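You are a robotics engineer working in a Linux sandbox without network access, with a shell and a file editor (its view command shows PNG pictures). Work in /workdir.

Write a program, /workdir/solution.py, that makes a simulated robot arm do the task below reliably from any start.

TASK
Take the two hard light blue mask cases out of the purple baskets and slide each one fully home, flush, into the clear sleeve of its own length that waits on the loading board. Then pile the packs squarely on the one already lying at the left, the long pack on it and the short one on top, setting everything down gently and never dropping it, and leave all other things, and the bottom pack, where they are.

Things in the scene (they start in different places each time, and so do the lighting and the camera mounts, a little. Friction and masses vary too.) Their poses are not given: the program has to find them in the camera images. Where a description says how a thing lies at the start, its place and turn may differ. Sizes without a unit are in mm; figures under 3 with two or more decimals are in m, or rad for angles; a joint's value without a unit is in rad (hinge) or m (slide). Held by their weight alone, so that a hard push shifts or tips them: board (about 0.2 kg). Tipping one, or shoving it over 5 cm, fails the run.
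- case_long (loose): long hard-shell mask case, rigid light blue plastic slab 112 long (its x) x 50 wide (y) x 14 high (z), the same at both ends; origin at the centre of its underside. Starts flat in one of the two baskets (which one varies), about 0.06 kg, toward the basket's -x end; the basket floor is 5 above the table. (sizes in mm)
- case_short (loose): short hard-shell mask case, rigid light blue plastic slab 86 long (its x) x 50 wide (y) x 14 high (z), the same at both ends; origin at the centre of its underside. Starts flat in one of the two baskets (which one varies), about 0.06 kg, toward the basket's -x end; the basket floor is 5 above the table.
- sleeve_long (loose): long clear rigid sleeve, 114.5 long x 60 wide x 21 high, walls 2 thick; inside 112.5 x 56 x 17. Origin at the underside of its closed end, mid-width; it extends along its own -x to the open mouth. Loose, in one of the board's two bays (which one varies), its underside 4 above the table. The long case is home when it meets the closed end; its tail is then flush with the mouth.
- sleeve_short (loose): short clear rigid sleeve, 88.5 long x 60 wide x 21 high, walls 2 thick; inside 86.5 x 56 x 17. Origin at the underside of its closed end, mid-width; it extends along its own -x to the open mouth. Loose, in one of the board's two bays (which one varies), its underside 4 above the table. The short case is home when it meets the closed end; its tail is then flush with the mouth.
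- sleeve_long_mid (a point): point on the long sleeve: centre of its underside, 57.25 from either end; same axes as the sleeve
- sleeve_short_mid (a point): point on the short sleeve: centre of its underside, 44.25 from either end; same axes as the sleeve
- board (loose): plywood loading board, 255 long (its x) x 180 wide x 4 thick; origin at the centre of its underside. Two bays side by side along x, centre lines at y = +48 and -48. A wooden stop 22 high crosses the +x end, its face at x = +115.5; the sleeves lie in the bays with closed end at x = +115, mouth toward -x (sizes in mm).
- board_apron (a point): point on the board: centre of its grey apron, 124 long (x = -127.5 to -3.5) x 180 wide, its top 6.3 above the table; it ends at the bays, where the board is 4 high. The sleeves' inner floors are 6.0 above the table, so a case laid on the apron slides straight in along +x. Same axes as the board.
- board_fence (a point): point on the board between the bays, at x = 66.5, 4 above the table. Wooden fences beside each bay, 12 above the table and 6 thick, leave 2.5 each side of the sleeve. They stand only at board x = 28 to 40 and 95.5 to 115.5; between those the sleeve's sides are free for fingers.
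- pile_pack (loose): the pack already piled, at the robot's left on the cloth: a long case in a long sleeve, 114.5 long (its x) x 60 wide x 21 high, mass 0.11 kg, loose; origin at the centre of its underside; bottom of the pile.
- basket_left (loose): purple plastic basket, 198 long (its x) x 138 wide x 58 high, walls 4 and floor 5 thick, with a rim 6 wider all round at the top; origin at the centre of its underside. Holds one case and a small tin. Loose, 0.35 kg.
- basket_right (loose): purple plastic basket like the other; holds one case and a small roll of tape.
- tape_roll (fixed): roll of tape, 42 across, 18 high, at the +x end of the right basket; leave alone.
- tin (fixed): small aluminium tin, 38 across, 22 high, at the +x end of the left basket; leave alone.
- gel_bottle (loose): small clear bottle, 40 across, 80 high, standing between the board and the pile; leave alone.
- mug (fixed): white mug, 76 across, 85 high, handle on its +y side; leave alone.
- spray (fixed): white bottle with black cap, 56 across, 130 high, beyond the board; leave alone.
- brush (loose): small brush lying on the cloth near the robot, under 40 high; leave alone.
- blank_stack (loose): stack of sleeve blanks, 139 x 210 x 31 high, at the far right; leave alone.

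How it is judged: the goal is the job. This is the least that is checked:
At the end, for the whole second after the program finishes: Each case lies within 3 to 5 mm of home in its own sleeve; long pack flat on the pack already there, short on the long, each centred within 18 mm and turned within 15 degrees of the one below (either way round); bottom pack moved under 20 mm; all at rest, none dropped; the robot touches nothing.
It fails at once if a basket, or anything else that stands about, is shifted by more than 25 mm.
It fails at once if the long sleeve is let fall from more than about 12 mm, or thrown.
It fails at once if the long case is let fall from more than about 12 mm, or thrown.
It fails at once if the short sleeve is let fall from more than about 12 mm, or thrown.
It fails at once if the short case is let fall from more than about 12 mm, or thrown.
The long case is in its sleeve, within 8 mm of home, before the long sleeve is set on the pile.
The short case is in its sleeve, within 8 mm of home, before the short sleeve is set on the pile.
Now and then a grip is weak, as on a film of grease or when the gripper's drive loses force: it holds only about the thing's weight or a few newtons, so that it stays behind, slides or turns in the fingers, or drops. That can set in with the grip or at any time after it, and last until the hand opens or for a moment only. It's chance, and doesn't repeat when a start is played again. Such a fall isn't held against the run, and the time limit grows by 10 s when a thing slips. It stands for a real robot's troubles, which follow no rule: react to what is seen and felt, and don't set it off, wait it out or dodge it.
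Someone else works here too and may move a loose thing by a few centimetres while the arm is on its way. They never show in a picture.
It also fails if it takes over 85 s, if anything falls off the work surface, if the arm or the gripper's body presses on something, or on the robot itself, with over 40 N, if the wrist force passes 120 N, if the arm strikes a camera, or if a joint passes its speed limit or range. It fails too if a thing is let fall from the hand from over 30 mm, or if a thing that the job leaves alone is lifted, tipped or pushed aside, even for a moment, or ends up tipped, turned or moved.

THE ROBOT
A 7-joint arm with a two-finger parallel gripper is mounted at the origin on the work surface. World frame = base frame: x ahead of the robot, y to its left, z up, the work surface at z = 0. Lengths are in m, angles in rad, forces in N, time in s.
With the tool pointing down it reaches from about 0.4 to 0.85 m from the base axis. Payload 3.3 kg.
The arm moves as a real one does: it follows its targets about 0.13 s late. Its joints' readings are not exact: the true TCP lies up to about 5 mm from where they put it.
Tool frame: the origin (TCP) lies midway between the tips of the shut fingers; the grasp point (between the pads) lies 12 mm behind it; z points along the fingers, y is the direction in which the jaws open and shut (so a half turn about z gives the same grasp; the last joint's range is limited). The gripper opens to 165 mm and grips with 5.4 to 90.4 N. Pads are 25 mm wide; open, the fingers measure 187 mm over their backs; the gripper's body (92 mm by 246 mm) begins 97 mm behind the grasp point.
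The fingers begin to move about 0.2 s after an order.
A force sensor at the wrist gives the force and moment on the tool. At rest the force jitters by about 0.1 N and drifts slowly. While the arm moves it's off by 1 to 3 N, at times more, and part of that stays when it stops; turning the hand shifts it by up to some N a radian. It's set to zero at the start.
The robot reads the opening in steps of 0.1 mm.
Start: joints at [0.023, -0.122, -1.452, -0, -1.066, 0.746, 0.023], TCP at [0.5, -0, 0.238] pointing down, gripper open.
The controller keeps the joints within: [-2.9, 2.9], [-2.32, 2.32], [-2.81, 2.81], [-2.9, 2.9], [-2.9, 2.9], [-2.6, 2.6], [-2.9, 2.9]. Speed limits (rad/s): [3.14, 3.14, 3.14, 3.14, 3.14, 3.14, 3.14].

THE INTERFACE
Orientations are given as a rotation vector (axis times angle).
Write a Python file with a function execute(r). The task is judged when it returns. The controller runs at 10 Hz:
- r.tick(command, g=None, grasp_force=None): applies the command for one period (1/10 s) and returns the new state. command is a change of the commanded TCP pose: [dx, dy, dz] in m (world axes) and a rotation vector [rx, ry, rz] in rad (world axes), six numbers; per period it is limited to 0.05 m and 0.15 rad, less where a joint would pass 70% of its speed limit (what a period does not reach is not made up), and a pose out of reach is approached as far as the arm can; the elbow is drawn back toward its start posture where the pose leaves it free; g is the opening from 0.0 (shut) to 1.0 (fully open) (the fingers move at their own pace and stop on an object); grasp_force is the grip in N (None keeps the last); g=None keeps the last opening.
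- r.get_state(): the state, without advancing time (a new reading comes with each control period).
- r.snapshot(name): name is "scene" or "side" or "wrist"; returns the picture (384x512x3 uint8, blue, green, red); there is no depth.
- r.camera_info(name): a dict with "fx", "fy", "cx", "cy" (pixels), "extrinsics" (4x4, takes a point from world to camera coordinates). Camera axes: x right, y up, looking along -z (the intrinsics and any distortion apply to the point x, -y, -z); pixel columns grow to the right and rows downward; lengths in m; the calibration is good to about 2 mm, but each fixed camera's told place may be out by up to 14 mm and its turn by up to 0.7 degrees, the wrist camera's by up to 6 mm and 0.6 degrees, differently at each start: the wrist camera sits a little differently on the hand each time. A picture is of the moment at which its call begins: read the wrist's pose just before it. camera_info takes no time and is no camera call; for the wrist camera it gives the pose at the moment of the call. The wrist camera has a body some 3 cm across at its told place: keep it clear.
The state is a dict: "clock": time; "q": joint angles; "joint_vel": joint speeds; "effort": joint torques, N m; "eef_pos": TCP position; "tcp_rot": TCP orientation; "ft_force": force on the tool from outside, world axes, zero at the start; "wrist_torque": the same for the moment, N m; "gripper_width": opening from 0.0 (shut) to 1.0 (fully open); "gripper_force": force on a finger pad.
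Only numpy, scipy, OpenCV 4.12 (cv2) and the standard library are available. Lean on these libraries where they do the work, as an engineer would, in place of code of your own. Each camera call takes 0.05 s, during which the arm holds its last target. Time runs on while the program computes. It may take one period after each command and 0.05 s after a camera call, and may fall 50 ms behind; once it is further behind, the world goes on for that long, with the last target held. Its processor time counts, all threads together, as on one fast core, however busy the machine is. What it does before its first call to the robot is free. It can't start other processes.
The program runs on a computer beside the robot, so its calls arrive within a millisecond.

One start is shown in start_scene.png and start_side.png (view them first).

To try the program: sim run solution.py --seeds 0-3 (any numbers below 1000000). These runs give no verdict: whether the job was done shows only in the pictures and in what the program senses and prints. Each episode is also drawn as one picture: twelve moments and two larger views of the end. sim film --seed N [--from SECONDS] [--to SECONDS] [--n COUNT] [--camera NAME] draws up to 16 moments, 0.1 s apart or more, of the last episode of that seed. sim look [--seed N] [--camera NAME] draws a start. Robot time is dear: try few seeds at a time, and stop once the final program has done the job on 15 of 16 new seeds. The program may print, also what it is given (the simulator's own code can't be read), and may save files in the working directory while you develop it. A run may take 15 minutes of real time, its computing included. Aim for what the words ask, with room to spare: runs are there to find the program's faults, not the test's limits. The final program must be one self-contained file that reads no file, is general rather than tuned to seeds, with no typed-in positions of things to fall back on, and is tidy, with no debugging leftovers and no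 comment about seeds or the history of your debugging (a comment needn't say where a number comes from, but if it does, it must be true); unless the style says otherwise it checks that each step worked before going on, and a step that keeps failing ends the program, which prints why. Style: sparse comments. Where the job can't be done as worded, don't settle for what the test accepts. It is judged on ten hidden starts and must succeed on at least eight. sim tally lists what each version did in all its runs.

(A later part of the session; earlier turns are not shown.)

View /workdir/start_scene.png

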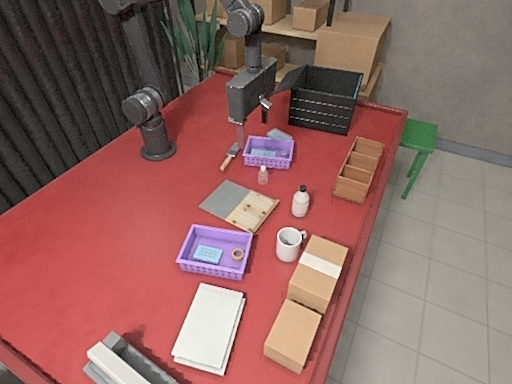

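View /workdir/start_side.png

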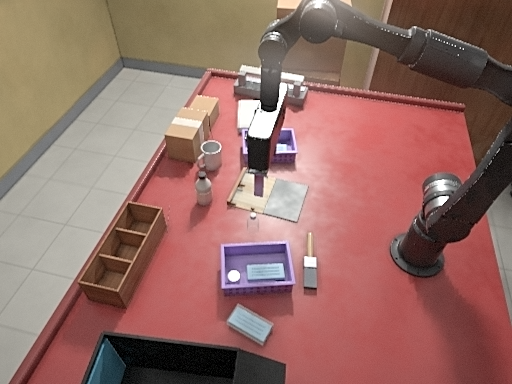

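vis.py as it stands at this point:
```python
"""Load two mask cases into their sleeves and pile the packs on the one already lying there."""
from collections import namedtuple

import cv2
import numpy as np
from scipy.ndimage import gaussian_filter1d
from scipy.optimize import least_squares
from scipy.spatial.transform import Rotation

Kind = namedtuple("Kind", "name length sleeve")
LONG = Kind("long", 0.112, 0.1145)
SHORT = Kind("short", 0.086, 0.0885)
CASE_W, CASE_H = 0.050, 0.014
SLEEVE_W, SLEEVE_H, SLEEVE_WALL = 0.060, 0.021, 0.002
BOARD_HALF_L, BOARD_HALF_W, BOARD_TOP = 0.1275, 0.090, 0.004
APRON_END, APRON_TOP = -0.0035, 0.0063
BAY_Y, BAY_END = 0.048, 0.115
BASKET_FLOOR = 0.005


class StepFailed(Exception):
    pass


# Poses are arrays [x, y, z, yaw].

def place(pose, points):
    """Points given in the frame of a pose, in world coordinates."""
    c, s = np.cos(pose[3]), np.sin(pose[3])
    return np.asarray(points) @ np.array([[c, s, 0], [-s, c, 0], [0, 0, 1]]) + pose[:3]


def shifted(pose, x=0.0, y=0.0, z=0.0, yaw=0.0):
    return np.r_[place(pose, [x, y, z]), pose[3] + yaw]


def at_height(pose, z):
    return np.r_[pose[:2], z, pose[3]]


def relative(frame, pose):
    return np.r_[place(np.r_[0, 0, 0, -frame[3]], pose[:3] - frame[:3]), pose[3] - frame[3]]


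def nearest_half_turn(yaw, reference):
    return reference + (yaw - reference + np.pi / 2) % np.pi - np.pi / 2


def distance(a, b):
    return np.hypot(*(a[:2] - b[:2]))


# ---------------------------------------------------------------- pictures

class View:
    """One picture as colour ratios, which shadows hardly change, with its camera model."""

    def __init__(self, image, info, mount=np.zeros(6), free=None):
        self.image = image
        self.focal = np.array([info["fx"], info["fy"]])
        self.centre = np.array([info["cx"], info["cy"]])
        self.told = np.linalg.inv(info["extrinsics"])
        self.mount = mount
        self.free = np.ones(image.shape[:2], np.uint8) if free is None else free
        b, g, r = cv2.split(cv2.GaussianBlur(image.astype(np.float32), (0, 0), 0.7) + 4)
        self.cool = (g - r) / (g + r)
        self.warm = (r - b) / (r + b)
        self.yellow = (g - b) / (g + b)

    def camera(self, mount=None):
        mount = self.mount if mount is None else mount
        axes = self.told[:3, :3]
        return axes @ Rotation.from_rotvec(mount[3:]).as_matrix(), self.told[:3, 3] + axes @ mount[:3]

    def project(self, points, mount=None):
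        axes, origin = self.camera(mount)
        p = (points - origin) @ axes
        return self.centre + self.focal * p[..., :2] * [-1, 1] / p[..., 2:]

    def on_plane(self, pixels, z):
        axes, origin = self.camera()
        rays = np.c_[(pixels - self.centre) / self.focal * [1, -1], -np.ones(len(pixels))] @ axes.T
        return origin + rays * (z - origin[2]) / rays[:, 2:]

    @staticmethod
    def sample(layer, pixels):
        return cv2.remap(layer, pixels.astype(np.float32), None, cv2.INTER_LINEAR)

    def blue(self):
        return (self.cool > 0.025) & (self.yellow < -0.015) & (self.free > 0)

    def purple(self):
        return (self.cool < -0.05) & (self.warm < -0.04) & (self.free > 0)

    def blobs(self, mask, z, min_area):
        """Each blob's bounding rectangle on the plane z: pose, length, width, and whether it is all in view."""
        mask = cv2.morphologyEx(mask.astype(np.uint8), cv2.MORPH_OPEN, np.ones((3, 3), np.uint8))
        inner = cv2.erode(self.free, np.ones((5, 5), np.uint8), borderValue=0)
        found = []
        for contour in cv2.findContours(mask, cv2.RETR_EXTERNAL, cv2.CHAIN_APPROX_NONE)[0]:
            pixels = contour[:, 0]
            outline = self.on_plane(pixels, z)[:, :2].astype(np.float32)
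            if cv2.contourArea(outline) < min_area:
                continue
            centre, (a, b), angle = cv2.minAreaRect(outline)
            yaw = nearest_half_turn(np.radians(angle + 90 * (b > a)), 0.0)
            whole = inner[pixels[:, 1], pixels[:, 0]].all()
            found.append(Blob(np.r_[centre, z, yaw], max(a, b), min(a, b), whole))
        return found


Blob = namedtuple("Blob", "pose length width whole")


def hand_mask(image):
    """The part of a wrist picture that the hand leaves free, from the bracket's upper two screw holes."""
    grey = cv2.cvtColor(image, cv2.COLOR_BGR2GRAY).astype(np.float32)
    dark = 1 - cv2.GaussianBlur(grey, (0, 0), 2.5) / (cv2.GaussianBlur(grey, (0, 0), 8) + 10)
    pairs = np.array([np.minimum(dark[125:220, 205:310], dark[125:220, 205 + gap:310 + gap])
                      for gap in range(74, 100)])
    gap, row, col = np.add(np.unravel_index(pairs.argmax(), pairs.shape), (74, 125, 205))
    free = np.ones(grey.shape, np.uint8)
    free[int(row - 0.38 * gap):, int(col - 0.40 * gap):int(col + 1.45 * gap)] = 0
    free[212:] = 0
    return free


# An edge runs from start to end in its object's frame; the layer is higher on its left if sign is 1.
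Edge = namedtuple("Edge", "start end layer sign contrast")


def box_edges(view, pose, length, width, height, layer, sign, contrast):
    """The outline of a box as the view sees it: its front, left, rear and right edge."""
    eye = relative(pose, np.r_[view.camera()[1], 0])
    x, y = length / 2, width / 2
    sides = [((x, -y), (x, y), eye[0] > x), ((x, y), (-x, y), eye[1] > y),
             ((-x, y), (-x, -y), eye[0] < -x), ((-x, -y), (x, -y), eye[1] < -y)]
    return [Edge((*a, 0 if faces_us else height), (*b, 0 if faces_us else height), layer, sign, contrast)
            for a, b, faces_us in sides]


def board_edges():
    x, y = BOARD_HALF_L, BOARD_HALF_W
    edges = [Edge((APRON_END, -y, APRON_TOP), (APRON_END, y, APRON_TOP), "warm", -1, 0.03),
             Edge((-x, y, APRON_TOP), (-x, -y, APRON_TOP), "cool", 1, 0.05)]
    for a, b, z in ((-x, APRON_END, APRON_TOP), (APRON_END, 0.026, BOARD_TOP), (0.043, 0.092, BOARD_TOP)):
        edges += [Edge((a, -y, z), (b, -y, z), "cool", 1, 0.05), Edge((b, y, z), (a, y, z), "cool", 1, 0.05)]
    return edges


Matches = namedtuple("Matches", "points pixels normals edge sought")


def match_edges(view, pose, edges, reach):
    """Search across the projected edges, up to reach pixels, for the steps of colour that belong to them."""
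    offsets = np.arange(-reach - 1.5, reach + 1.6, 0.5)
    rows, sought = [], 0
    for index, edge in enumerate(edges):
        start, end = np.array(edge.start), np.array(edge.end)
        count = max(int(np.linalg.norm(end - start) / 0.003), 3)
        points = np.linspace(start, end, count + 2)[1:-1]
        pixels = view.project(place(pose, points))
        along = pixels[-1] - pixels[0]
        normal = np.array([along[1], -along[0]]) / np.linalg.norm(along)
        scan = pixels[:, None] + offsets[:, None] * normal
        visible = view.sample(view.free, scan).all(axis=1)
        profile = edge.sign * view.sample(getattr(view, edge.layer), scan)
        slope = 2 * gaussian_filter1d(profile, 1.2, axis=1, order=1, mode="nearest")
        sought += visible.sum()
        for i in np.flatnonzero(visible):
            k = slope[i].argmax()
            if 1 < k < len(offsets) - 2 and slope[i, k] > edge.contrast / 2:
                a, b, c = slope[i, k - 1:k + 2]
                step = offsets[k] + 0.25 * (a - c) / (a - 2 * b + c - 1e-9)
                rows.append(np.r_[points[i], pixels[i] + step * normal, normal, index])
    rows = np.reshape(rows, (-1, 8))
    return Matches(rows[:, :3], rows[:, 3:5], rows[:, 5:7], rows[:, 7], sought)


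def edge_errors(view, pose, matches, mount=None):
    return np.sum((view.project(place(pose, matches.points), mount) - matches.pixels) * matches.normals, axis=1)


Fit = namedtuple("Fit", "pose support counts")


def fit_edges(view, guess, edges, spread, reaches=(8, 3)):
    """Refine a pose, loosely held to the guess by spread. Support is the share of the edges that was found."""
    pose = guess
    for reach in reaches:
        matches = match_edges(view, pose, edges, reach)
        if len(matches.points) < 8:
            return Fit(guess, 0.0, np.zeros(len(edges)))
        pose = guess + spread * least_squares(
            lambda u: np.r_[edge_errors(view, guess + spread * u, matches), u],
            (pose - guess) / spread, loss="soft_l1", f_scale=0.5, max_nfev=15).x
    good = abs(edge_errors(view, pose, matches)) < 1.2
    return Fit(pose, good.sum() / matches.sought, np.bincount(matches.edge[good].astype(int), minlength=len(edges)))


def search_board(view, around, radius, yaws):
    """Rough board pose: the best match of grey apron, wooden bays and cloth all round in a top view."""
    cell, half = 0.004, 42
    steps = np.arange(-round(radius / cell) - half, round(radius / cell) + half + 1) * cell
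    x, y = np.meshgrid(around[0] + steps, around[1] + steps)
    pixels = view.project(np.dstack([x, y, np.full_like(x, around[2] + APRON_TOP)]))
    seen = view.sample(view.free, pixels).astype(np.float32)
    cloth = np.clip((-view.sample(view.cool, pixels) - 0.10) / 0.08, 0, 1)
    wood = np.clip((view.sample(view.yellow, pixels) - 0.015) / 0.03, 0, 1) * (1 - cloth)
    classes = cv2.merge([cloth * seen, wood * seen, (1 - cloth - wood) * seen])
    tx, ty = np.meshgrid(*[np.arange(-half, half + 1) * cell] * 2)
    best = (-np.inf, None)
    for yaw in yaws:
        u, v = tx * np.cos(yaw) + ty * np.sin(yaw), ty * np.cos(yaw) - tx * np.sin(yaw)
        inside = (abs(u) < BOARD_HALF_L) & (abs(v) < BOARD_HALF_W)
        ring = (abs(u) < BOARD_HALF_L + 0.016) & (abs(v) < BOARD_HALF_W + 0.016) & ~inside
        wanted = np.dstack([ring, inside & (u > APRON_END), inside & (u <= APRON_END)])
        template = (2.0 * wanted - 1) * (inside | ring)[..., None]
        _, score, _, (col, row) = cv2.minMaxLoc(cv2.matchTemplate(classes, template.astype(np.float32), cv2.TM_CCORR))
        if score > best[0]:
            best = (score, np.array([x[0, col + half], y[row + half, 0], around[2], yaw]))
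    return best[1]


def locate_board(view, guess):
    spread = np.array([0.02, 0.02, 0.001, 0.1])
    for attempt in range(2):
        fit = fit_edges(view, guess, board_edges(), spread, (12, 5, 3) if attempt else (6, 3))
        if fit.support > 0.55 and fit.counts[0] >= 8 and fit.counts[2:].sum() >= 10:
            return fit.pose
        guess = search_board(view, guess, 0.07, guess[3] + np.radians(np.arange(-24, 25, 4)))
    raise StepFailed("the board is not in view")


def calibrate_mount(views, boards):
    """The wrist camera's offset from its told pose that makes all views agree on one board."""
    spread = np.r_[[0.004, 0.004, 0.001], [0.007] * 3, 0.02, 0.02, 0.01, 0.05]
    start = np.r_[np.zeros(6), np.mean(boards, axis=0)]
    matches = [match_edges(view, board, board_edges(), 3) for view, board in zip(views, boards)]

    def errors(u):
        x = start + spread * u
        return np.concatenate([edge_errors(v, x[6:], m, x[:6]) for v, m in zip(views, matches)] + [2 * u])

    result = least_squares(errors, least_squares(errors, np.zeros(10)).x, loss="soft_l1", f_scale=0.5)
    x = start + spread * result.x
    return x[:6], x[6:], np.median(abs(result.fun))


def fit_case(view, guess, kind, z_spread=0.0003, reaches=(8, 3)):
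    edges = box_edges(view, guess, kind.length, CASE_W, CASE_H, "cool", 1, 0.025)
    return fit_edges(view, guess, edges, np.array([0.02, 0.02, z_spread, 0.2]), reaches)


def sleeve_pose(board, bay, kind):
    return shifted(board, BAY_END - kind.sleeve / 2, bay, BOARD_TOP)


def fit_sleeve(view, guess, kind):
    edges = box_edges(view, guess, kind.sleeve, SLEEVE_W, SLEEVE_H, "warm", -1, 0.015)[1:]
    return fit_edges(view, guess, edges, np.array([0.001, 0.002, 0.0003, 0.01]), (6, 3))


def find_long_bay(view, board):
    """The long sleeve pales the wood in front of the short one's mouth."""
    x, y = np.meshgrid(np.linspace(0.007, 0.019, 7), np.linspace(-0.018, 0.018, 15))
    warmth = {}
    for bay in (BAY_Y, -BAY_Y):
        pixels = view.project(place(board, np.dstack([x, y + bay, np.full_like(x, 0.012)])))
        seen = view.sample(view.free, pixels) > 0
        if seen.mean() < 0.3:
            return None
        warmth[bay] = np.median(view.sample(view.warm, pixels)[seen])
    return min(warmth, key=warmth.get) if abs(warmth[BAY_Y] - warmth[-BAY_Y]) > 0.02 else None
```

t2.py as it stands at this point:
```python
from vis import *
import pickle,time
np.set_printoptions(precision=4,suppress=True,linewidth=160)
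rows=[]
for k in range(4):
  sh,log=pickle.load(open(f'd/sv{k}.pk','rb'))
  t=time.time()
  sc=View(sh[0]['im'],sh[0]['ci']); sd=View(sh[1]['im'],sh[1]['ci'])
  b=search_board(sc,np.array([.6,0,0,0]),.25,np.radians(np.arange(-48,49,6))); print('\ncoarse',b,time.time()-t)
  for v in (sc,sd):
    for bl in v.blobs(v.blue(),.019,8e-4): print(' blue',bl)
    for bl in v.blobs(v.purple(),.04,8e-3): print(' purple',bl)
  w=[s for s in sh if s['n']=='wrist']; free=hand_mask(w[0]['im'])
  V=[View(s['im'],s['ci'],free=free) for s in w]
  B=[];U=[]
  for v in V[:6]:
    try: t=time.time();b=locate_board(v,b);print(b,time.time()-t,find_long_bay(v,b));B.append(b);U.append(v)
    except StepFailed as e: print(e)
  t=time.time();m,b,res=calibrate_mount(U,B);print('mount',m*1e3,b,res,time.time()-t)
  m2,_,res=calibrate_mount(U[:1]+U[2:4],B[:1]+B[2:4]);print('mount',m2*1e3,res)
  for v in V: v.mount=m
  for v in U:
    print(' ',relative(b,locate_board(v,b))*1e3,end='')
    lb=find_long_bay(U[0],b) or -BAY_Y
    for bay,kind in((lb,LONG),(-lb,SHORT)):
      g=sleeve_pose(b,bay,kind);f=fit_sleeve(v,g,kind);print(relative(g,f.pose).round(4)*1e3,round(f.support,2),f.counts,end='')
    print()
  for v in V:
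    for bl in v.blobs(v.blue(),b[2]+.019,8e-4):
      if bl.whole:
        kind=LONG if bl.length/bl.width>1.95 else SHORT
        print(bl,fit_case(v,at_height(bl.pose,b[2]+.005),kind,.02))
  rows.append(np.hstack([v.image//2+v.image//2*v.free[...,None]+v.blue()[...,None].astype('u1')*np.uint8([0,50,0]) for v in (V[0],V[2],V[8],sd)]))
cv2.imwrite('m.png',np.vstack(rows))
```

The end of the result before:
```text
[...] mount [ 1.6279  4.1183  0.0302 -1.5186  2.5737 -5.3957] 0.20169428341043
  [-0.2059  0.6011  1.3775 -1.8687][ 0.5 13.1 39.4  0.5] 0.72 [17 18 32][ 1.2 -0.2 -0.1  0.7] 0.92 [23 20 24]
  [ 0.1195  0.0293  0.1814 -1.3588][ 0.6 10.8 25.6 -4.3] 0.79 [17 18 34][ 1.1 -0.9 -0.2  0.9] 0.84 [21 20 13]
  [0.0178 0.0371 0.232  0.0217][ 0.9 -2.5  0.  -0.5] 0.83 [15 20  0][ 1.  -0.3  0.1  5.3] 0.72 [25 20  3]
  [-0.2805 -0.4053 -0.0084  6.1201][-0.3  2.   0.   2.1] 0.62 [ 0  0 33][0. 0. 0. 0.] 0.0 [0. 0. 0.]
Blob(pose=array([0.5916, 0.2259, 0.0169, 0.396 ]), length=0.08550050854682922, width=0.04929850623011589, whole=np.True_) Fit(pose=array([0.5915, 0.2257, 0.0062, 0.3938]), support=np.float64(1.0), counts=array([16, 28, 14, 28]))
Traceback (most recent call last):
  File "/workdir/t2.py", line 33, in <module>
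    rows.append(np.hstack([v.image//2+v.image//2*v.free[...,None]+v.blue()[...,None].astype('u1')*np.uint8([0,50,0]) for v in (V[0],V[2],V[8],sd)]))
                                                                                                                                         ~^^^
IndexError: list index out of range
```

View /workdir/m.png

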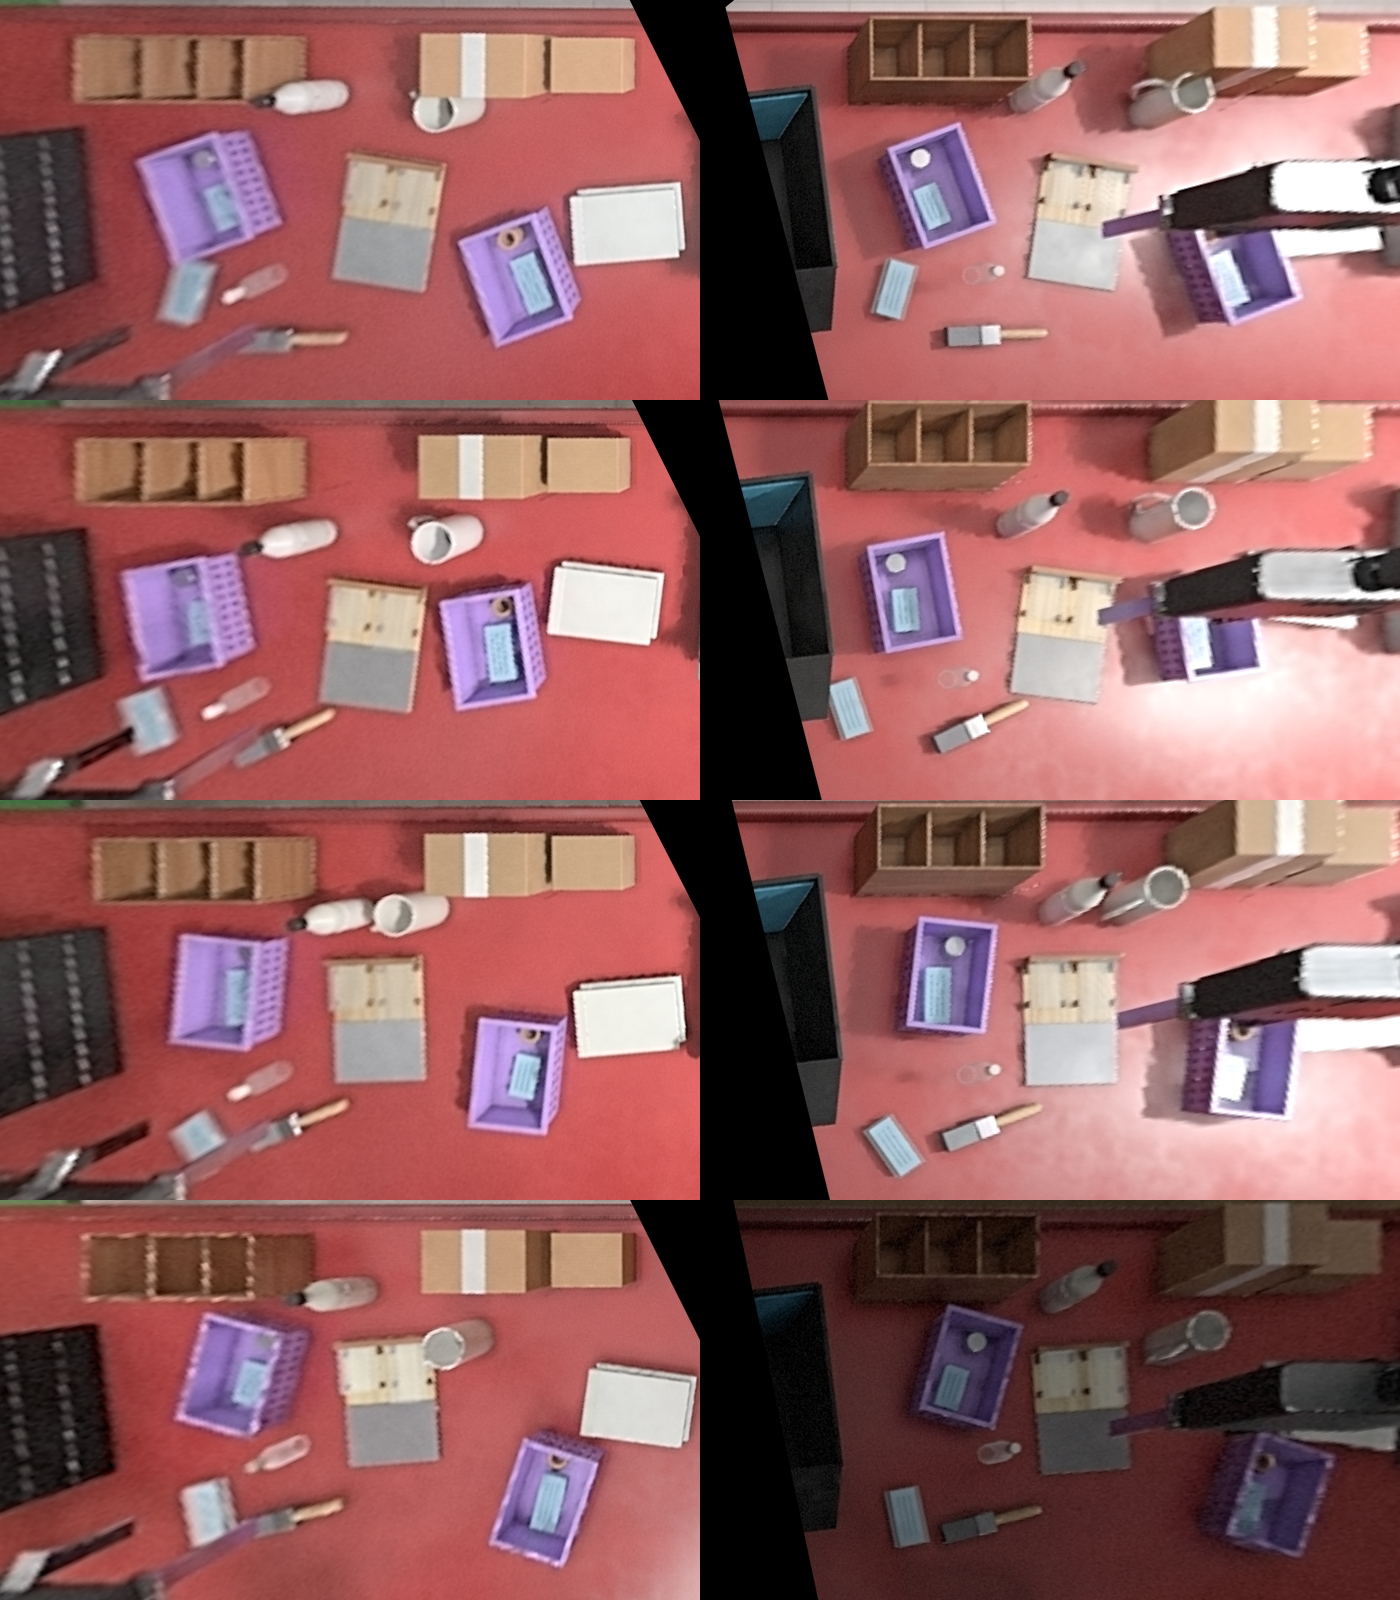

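```bash
cd /workdir; python3 - <<'E'
s=open('vis.py').read()
s=s.replace('''    return np.sum((view.project(place(pose, matches.points), mount) - matches.pixels) * matches.normals, axis=1)
''','''    return np.sum((view.project(place(pose, matches.points), mount) - matches.pixels) * matches.normals, axis=1)


def robust(errors, scale=0.6):
    return scale * np.arcsinh(errors / scale)
''')
s=s.replace('''np.r_[edge_errors(view, guess + spread * u, matches), u],
            (pose - guess) / spread, loss="soft_l1", f_scale=0.5, max_nfev=15).x''','''np.r_[robust(edge_errors(view, guess + spread * u, matches)), 2 * u],
            (pose - guess) / spread, method="lm", xtol=1e-3, ftol=1e-4).x''')
s=s.replace('''[edge_errors(v, x[6:], m, x[:6]) for v, m in zip(views, matches)] + [2 * u])''','''[robust(edge_errors(v, x[6:], m, x[:6])) for v, m in zip(views, matches)] + [u])''')
s=s.replace('''least_squares(errors, least_squares(errors, np.zeros(10)).x, loss="soft_l1", f_scale=0.5)''','''least_squares(errors, np.zeros(10), method="lm", ftol=1e-5)''')
s=s.replace('SLEEVE_H, "warm", -1, 0.015','SLEEVE_H, "yellow", -1, 0.008').replace("spread = np.array([0.02, 0.02, 0.001, 0.1])","spread = np.array([0.02, 0.02, 0.003, 0.1])")
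s=s.replace("        if fit.support > 0.55","        print('   ',fit)\n        if fit.support > 0.55")
open('vis.py','w').write(s)
s=open('t2.py').read()
s=s.replace('V[8]','V[7]').replace('V[:6]','V[:5]').replace("    for bl in v.blobs(v.purple(),.04,8e-3): print(' purple',bl)\n","")
open('t2.py','w').write(s)
E
python3 t2.py | sed 's/array//g;s/np.float64//g'
```

View /workdir/m.png

```text

coarse [ 0.552  -0.068   0.     -0.1047] 0.19146203994750977
 blue Blob(pose=([ 0.4368, -0.3667,  0.019 ,  0.381 ]), length=0.11164502054452896, width=0.0510307215154171, whole=np.True_)
 blue Blob(pose=([0.5892, 0.2541, 0.019 , 0.462 ]), length=0.06543958187103271, width=0.030065573751926422, whole=np.True_)
 blue Blob(pose=([ 0.4215,  0.3197,  0.019 , -0.3519]), length=0.09530574083328247, width=0.03860323131084442, whole=np.True_)
 blue Blob(pose=([ 0.6579,  1.1163,  0.019 , -1.446 ]), length=0.30593207478523254, width=0.027825653553009033, whole=np.True_)
 blue Blob(pose=([ 0.766 ,  0.537 ,  0.019 , -1.4332]), length=0.1192951500415802, width=0.09764566272497177, whole=np.False_)
 blue Blob(pose=([ 0.4217,  0.3144,  0.019 , -0.2883]), length=0.10203144699335098, width=0.04476568475365639, whole=np.True_)
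 blue Blob(pose=([0.5873, 0.2418, 0.019 , 0.3447]), length=0.08105603605508804, width=0.04901893436908722, whole=np.True_)
    Fit(pose=([ 0.5559, -0.0795, -0.0005, -0.1448]), support=(1.0), counts=([60,  0, 28, 12,  9,  9, 16, 16]))
[ 0.5559 -0.0795 -0.0005 -0.1448] 0.02086639404296875 -0.048
    Fit(pose=([ 0.5564, -0.0804, -0.0019, -0.1445]), support=(1.0), counts=([60,  0, 20,  8,  9,  9, 16, 16]))
[ 0.5564 -0.0804 -0.0019 -0.1445] 0.015868425369262695 -0.048
    Fit(pose=([ 0.5581, -0.0828, -0.0019, -0.1448]), support=(1.0), counts=([ 4,  0,  0, 16,  0,  9,  0, 16]))
    Fit(pose=([ 0.5581, -0.0828, -0.0019, -0.1448]), support=(1.0), counts=([ 4,  0,  0, 16,  0,  9,  0, 16]))
the board is not in view
    Fit(pose=([ 0.5572, -0.0777, -0.0018, -0.1437]), support=(1.0), counts=([60, 22, 41, 13,  3,  9,  0, 16]))
[ 0.5572 -0.0777 -0.0018 -0.1437] 0.019144535064697266 -0.048
    Fit(pose=([ 0.5566, -0.0819, -0.0018, -0.1464]), support=(1.0), counts=([ 0,  0,  0,  0,  0,  0,  0, 16]))
    Fit(pose=([ 0.5494, -0.0809, -0.0018, -0.1448]), support=(1.0), counts=([ 0,  0,  0,  0,  0,  0,  0, 16]))
the board is not in view
mount [-2.481   1.0693  0.0511  6.4685 -6.1893 -2.1649] [ 0.5597 -0.0802 -0.0009 -0.146 ] 0.12625964661969796 0.03766584396362305
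mount [ 0.4192  2.3538  0.0369  2.0026 -0.3341  0.28  ] 0.12564828074380013
    Fit(pose=([ 0.5597, -0.0799,  0.0001, -0.1469]), support=(1.0), counts=([60,  0, 27, 12,  9,  9, 16, 16]))
  [-0.0683  0.2875  0.9872 -0.9151][ 1.   1.7  0.  -2.4] 0.4 [ 2 18 18][ 0.9 -0.7 -0.   1.5] 0.86 [24 20 19]
    Fit(pose=([ 0.5597, -0.0803, -0.001 , -0.1464]), support=(1.0), counts=([60,  0, 20,  8,  9,  9, 16, 16]))
  [ 0.0473 -0.068  -0.1727 -0.431 ][ 0.8  3.6  0.  -4.2] 0.45 [19 19  3][ 0.8 -1.  -0.   1.2] 0.84 [21 20 13]
    Fit(pose=([ 0.5596, -0.0802, -0.0013, -0.1448]), support=(1.0), counts=([60, 22, 41, 13,  3,  9,  0, 16]))
  [-0.0287 -0.0343 -0.4253  1.2157][ 0.8 -1.9  0.   0.6] 0.81 [14 20  0][ 0.6 -0.3  0.   3.7] 0.73 [25 19  5]
Blob(pose=([0.5912, 0.2264, 0.0181, 0.4023]), length=0.08524453639984131, width=0.049144063144922256, whole=np.True_) Fit(pose=([0.5911, 0.2263, 0.0064, 0.4003]), support=(1.0), counts=([16, 28, 14, 28]))

coarse [ 0.504  -0.036   0.     -0.1047] 0.1347813606262207
 blue Blob(pose=([ 0.4965, -0.3062,  0.019 ,  0.1171]), length=0.11330904066562653, width=0.05357057601213455, whole=np.True_)
 blue Blob(pose=([0.3623, 0.3949, 0.019 , 0.4399]), length=0.07697965949773788, width=0.028120551258325577, whole=np.True_)
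 blue Blob(pose=([ 0.6502,  1.1036,  0.019 , -1.447 ]), length=0.30417704582214355, width=0.028489943593740463, whole=np.True_)
 blue Blob(pose=([0.3833, 0.4069, 0.019 , 0.3374]), length=0.10094112902879715, width=0.047021444886922836, whole=np.True_)
 blue Blob(pose=([ 0.7844,  0.5404,  0.019 , -1.3183]), length=0.13113686442375183, width=0.12898574769496918, whole=np.False_)
 blue Blob(pose=([0.5795, 0.2938, 0.019 , 0.0813]), length=0.082821786403656, width=0.049155544489622116, whole=np.True_)
    Fit(pose=([ 0.504 , -0.036 ,  0.    , -0.1047]), support=0.0, counts=([0., 0., 0., 0., 0., 0., 0., 0.]))
    Fit(pose=([ 0.5025, -0.0492, -0.0002, -0.1293]), support=(1.0), counts=([ 6,  0, 10,  8,  9,  5, 16, 16]))
the board is not in view
    Fit(pose=([ 0.5051, -0.0362, -0.    , -0.131 ]), support=(0.15384615384615385), counts=([12,  0,  0,  0,  0,  0,  0,  0]))
    Fit(pose=([ 0.503 , -0.049 , -0.0016, -0.129 ]), support=(1.0), counts=([14,  0,  2, 10,  9,  9, 16, 16]))
[ 0.503  -0.049  -0.0016 -0.129 ] 0.07988595962524414 None
    Fit(pose=([ 0.5028, -0.0507, -0.0016, -0.1302]), support=(1.0), counts=([ 0,  0,  0, 24,  0,  9,  0, 16]))
    Fit(pose=([ 0.5073, -0.0513, -0.0016, -0.1302]), support=(1.0), counts=([ 0,  0,  0, 24,  0,  9,  0, 16]))
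the board is not in view
    Fit(pose=([ 0.5026, -0.0456, -0.0024, -0.1287]), support=(1.0), counts=([27,  4, 41,  0,  9,  7, 14, 16]))
[ 0.5026 -0.0456 -0.0024 -0.1287] 0.015257835388183594 None
    Fit(pose=([ 0.5022, -0.0486, -0.0026, -0.1307]), support=(1.0), counts=([ 0,  0,  0,  0,  0,  0,  5, 14]))
    Fit(pose=([ 0.5026, -0.0496, -0.0024, -0.1287]), support=0.0, counts=([0., 0., 0., 0., 0., 0., 0., 0.]))
the board is not in view
mount [-1.5924  3.0422  0.0472  2.8235  1.4658  0.0133] [ 0.507  -0.0469 -0.0028 -0.13  ] 0.0778434482332474 0.02136707305908203
mount [ 0.001  -0.019   0.0017  1.0033  0.0867  0.0181] 0.0608962915285041
    Fit(pose=([ 0.507 , -0.0469, -0.0026, -0.1295]), support=(1.0), counts=([14,  0,  2, 10,  9,  9, 16, 16]))
  [0.0289 0.0032 0.2104 0.4293][-0.1  1.2 -0.   1.4] 0.29 [ 8  0 14][ 0.  -0.4  0.   0.4] 0.72 [22  0 19]
    Fit(pose=([ 0.5069, -0.0469, -0.003 , -0.1297]), support=(1.0), counts=([27,  3, 41,  0,  9,  7, 14, 16]))
  [-0.0526 -0.028  -0.1909  0.2243][ 0.  -0.  -0.   2.1] 0.29 [13  0 12][ 0.9 -0.9  0.   1.1] 0.71 [28  8 11]
Blob(pose=([0.5586, 0.272 , 0.0162, 0.0849]), length=0.08437568694353104, width=0.04919591173529625, whole=np.True_) Fit(pose=([ 0.5585,  0.2733, -0.    ,  0.0856]), support=(1.0), counts=([16, 28, 16, 28]))
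Blob(pose=([0.5579, 0.2741, 0.0162, 0.0876]), length=0.08516936749219894, width=0.04881584644317627, whole=np.True_) Fit(pose=([ 0.5585,  0.2728, -0.0001,  0.0867]), support=(1.0), counts=([16, 28, 16, 28]))

coarse [ 0.556 -0.048  0.     0.   ] 0.1520702838897705
 blue Blob(pose=([ 0.4519, -0.3531,  0.019 , -0.19  ]), length=0.0828021764755249, width=0.04951827600598335, whole=np.True_)
 blue Blob(pose=([0.6103, 0.2203, 0.019 , 0.0177]), length=0.09088396281003952, width=0.028205402195453644, whole=np.True_)
 blue Blob(pose=([0.3319, 0.2963, 0.019 , 0.4702]), length=0.03993115946650505, width=0.02650557830929756, whole=np.True_)
 blue Blob(pose=([ 0.6555,  1.0317,  0.019 , -1.4301]), length=0.27620482444763184, width=0.024072561413049698, whole=np.True_)
 blue Blob(pose=([ 0.7831,  0.5254,  0.019 , -1.4412]), length=0.1267259269952774, width=0.10665453970432281, whole=np.False_)
 blue Blob(pose=([0.3083, 0.3162, 0.019 , 0.621 ]), length=0.10556930303573608, width=0.04851200804114342, whole=np.True_)
 blue Blob(pose=([ 0.6106,  0.2307,  0.019 , -0.0318]), length=0.10993079096078873, width=0.05216724053025246, whole=np.True_)
    Fit(pose=([ 0.5514, -0.0378,  0.0011,  0.0284]), support=(0.9), counts=([ 5,  0, 31, 24,  9,  9,  8, 13]))
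    Fit(pose=([ 0.5513, -0.0377,  0.0009,  0.0311]), support=(1.0), counts=([ 5,  0, 30, 29,  9,  9, 16, 16]))
the board is not in view
    Fit(pose=([ 0.5521, -0.0481,  0.    ,  0.0302]), support=(0.11009174311926606), counts=([12,  0,  0,  0,  0,  0,  0,  0]))
    Fit(pose=([ 0.5518, -0.0382, -0.0003,  0.0314]), support=(1.0), counts=([14,  0, 23, 21,  9,  9, 16, 16]))
[ 0.5518 -0.0382 -0.0003  0.0314] 0.07535362243652344 -0.048
    Fit(pose=([ 0.5516, -0.0386, -0.001 ,  0.0299]), support=(1.0), counts=([ 5,  0,  0, 29,  0,  9, 14, 16]))
    Fit(pose=([ 0.5516, -0.0386, -0.001 ,  0.0299]), support=(1.0), counts=([ 5,  0,  0, 29,  0,  9, 14, 16]))
the board is not in view
    Fit(pose=([ 0.5522, -0.0381, -0.0003,  0.0327]), support=(1.0), counts=([46, 19, 41,  5,  9,  9,  0, 16]))
[ 0.5522 -0.0381 -0.0003  0.0327] 0.014842748641967773 -0.048
    Fit(pose=([ 0.5523, -0.0394, -0.0012,  0.035 ]), support=(1.0), counts=([ 0,  0,  0,  0,  5,  3, 16, 16]))
    Fit(pose=([ 0.5483, -0.0395, -0.0012,  0.0347]), support=(1.0), counts=([ 0,  0,  0,  0,  4,  2, 16, 16]))
the board is not in view
mount [-0.6638 -1.6162 -0.0254  5.0661 -3.4364 -0.8679] [ 0.552  -0.0389  0.0002  0.0315] 0.1336476759655801 0.0192258358001709
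mount [ 0.0063 -0.096  -0.0006  6.8027  0.4125  0.0719] 0.10973442763915162
    Fit(pose=([ 0.552 , -0.0389,  0.0003,  0.0307]), support=(1.0), counts=([14,  0, 23, 21,  9,  9, 16, 16]))
  [ 0.0269  0.0133  0.0533 -0.7769][0.8 0.5 0.  2.1] 0.57 [10  7 26][ 0.2 -0.4  0.   0. ] 0.87 [17 20 25]
    Fit(pose=([ 0.552 , -0.0389,  0.0001,  0.0321]), support=(1.0), counts=([46, 19, 41,  5,  9,  9,  0, 16]))
  [-0.0336  0.0035 -0.1279  0.6833][ 0.4 -0.6 -0.   1. ] 0.9 [37 20  7][ 0.4 -0.1  0.   2.1] 0.94 [29 19 25]
Blob(pose=([ 0.5979,  0.2272,  0.0192, -0.0132]), length=0.1101437509059906, width=0.05148908495903015, whole=np.True_) Fit(pose=([0.5978, 0.2317, 0.0047, 0.0037]), support=(0.627906976744186), counts=([15,  0, 16, 23]))

coarse [ 0.592  -0.072   0.      0.1047] 0.13738298416137695
 blue Blob(pose=([ 0.3987, -0.3999,  0.019 , -0.2482]), length=0.1145632192492485, width=0.04827602580189705, whole=np.True_)
 blue Blob(pose=([ 0.638 ,  0.1964,  0.019 , -0.2686]), length=0.07952357828617096, width=0.0388626754283905, whole=np.True_)
 blue Blob(pose=([0.383 , 0.2748, 0.019 , 0.2205]), length=0.07910244911909103, width=0.0279723908752203, whole=np.True_)
 blue Blob(pose=([ 0.6559,  1.1018,  0.019 , -1.451 ]), length=0.32137981057167053, width=0.030161771923303604, whole=np.True_)
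 blue Blob(pose=([ 0.7741,  0.5267,  0.019 , -1.4173]), length=0.12138780951499939, width=0.09196855872869492, whole=np.False_)
 blue Blob(pose=([0.3674, 0.2905, 0.019 , 0.2066]), length=0.10117672383785248, width=0.04783245548605919, whole=np.True_)
 blue Blob(pose=([ 0.6252,  0.2014,  0.019 , -0.2985]), length=0.08353836089372635, width=0.0518483966588974, whole=np.True_)
 blue Blob(pose=([ 0.3841, -0.3972,  0.019 , -0.2409]), length=0.08881287276744843, width=0.0343041718006134, whole=np.True_)
    Fit(pose=([ 0.5816, -0.0635, -0.0018,  0.0837]), support=(0.9885057471264368), counts=([59, 13, 41, 13,  9,  9, 12, 16]))
[ 0.5816 -0.0635 -0.0018  0.0837] 0.017307519912719727 -0.048
    Fit(pose=([ 0.5821, -0.0638, -0.0027,  0.0812]), support=(1.0), counts=([60,  0, 35,  9,  9,  9,  9, 14]))
[ 0.5821 -0.0638 -0.0027  0.0812] 0.012389659881591797 -0.048
    Fit(pose=([ 0.5801, -0.067 , -0.0019,  0.0808]), support=(1.0), counts=([30,  0,  0,  8,  0,  9, 10, 16]))
[ 0.5801 -0.067  -0.0019  0.0808] 0.012539863586425781 -0.048
    Fit(pose=([ 0.5862, -0.0628, -0.0036,  0.0836]), support=(1.0), counts=([53, 30, 33,  5,  0,  9,  0, 16]))
[ 0.5862 -0.0628 -0.0036  0.0836] 0.015017032623291016 -0.048
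    Fit(pose=([ 0.5835, -0.0647, -0.0027,  0.0796]), support=(0.6857142857142857), counts=([11,  0,  7,  0,  9,  0,  5, 16]))
[ 0.5835 -0.0647 -0.0027  0.0796] 0.011235475540161133 None
mount [  4.128   -0.8068   0.0017  10.2717   0.0655 -12.2225] [ 0.5844 -0.069  -0.0023  0.0689] 0.16654999988396765 0.05057787895202637
mount [ 3.8702 -0.1663  0.0642  8.5591 -1.0902  0.613 ] 0.16808811155916678
    Fit(pose=([ 0.5842, -0.0688, -0.0011,  0.0667]), support=(1.0), counts=([60,  0, 41, 12,  9,  9, 14, 16]))
  [-0.1078  0.1787  1.187  -2.2339][ 0.9 -0.   0.  -0.5] 1.0 [29 20 26][ 0.8 -0.4  0.  -0.6] 0.95 [20 20 18]
    Fit(pose=([ 0.5843, -0.069 , -0.0021,  0.0674]), support=(1.0), counts=([60,  0, 35,  9,  9,  9,  9, 14]))
  [-0.1014  0.04    0.2521 -1.464 ][ 0.6  0.2 -0.   0.2] 0.99 [24 20 22][ 0.4 -0.3  0.  -0. ] 0.98 [16 20 15]
    Fit(pose=([ 0.5843, -0.0688, -0.002 ,  0.0683]), support=(1.0), counts=([30,  0,  0,  8,  0,  9, 10, 16]))
  [-0.0532  0.193   0.3447 -0.5718][ 0.5 -0.2  0.   0.1] 0.81 [37  7  0][ 0.4 -0.2  0.1 -2.5] 0.83 [16 20 29]
    Fit(pose=([ 0.5844, -0.0689, -0.0032,  0.072 ]), support=(1.0), counts=([53, 30, 33,  6,  0,  9,  0, 16]))
  [ 0.0435  0.039  -0.8274  3.0911][0.7 0.3 0.  1.8] 0.89 [15 16  0][ 0.3 -0.  -0.   0.5] 0.97 [29 20 20]
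    Fit(pose=([ 0.5848, -0.0687, -0.002 ,  0.0628]), support=(0.7), counts=([12,  0,  7,  0,  9,  0,  5, 16]))
  [ 0.4519  0.275   0.3374 -6.0967][-0.  -0.  -0.  -1.4] 0.49 [33  0  3][-0.  -0.2  0.1 -0.5] 0.98 [26  0 26]
Blob(pose=([ 0.6252,  0.1958,  0.0167, -0.3036]), length=0.08426222950220108, width=0.05124929919838905, whole=np.True_) Fit(pose=([ 0.6265,  0.202 , -0.005 , -0.3029]), support=(0.7558139534883721), counts=([ 0, 28, 16, 21]))
```

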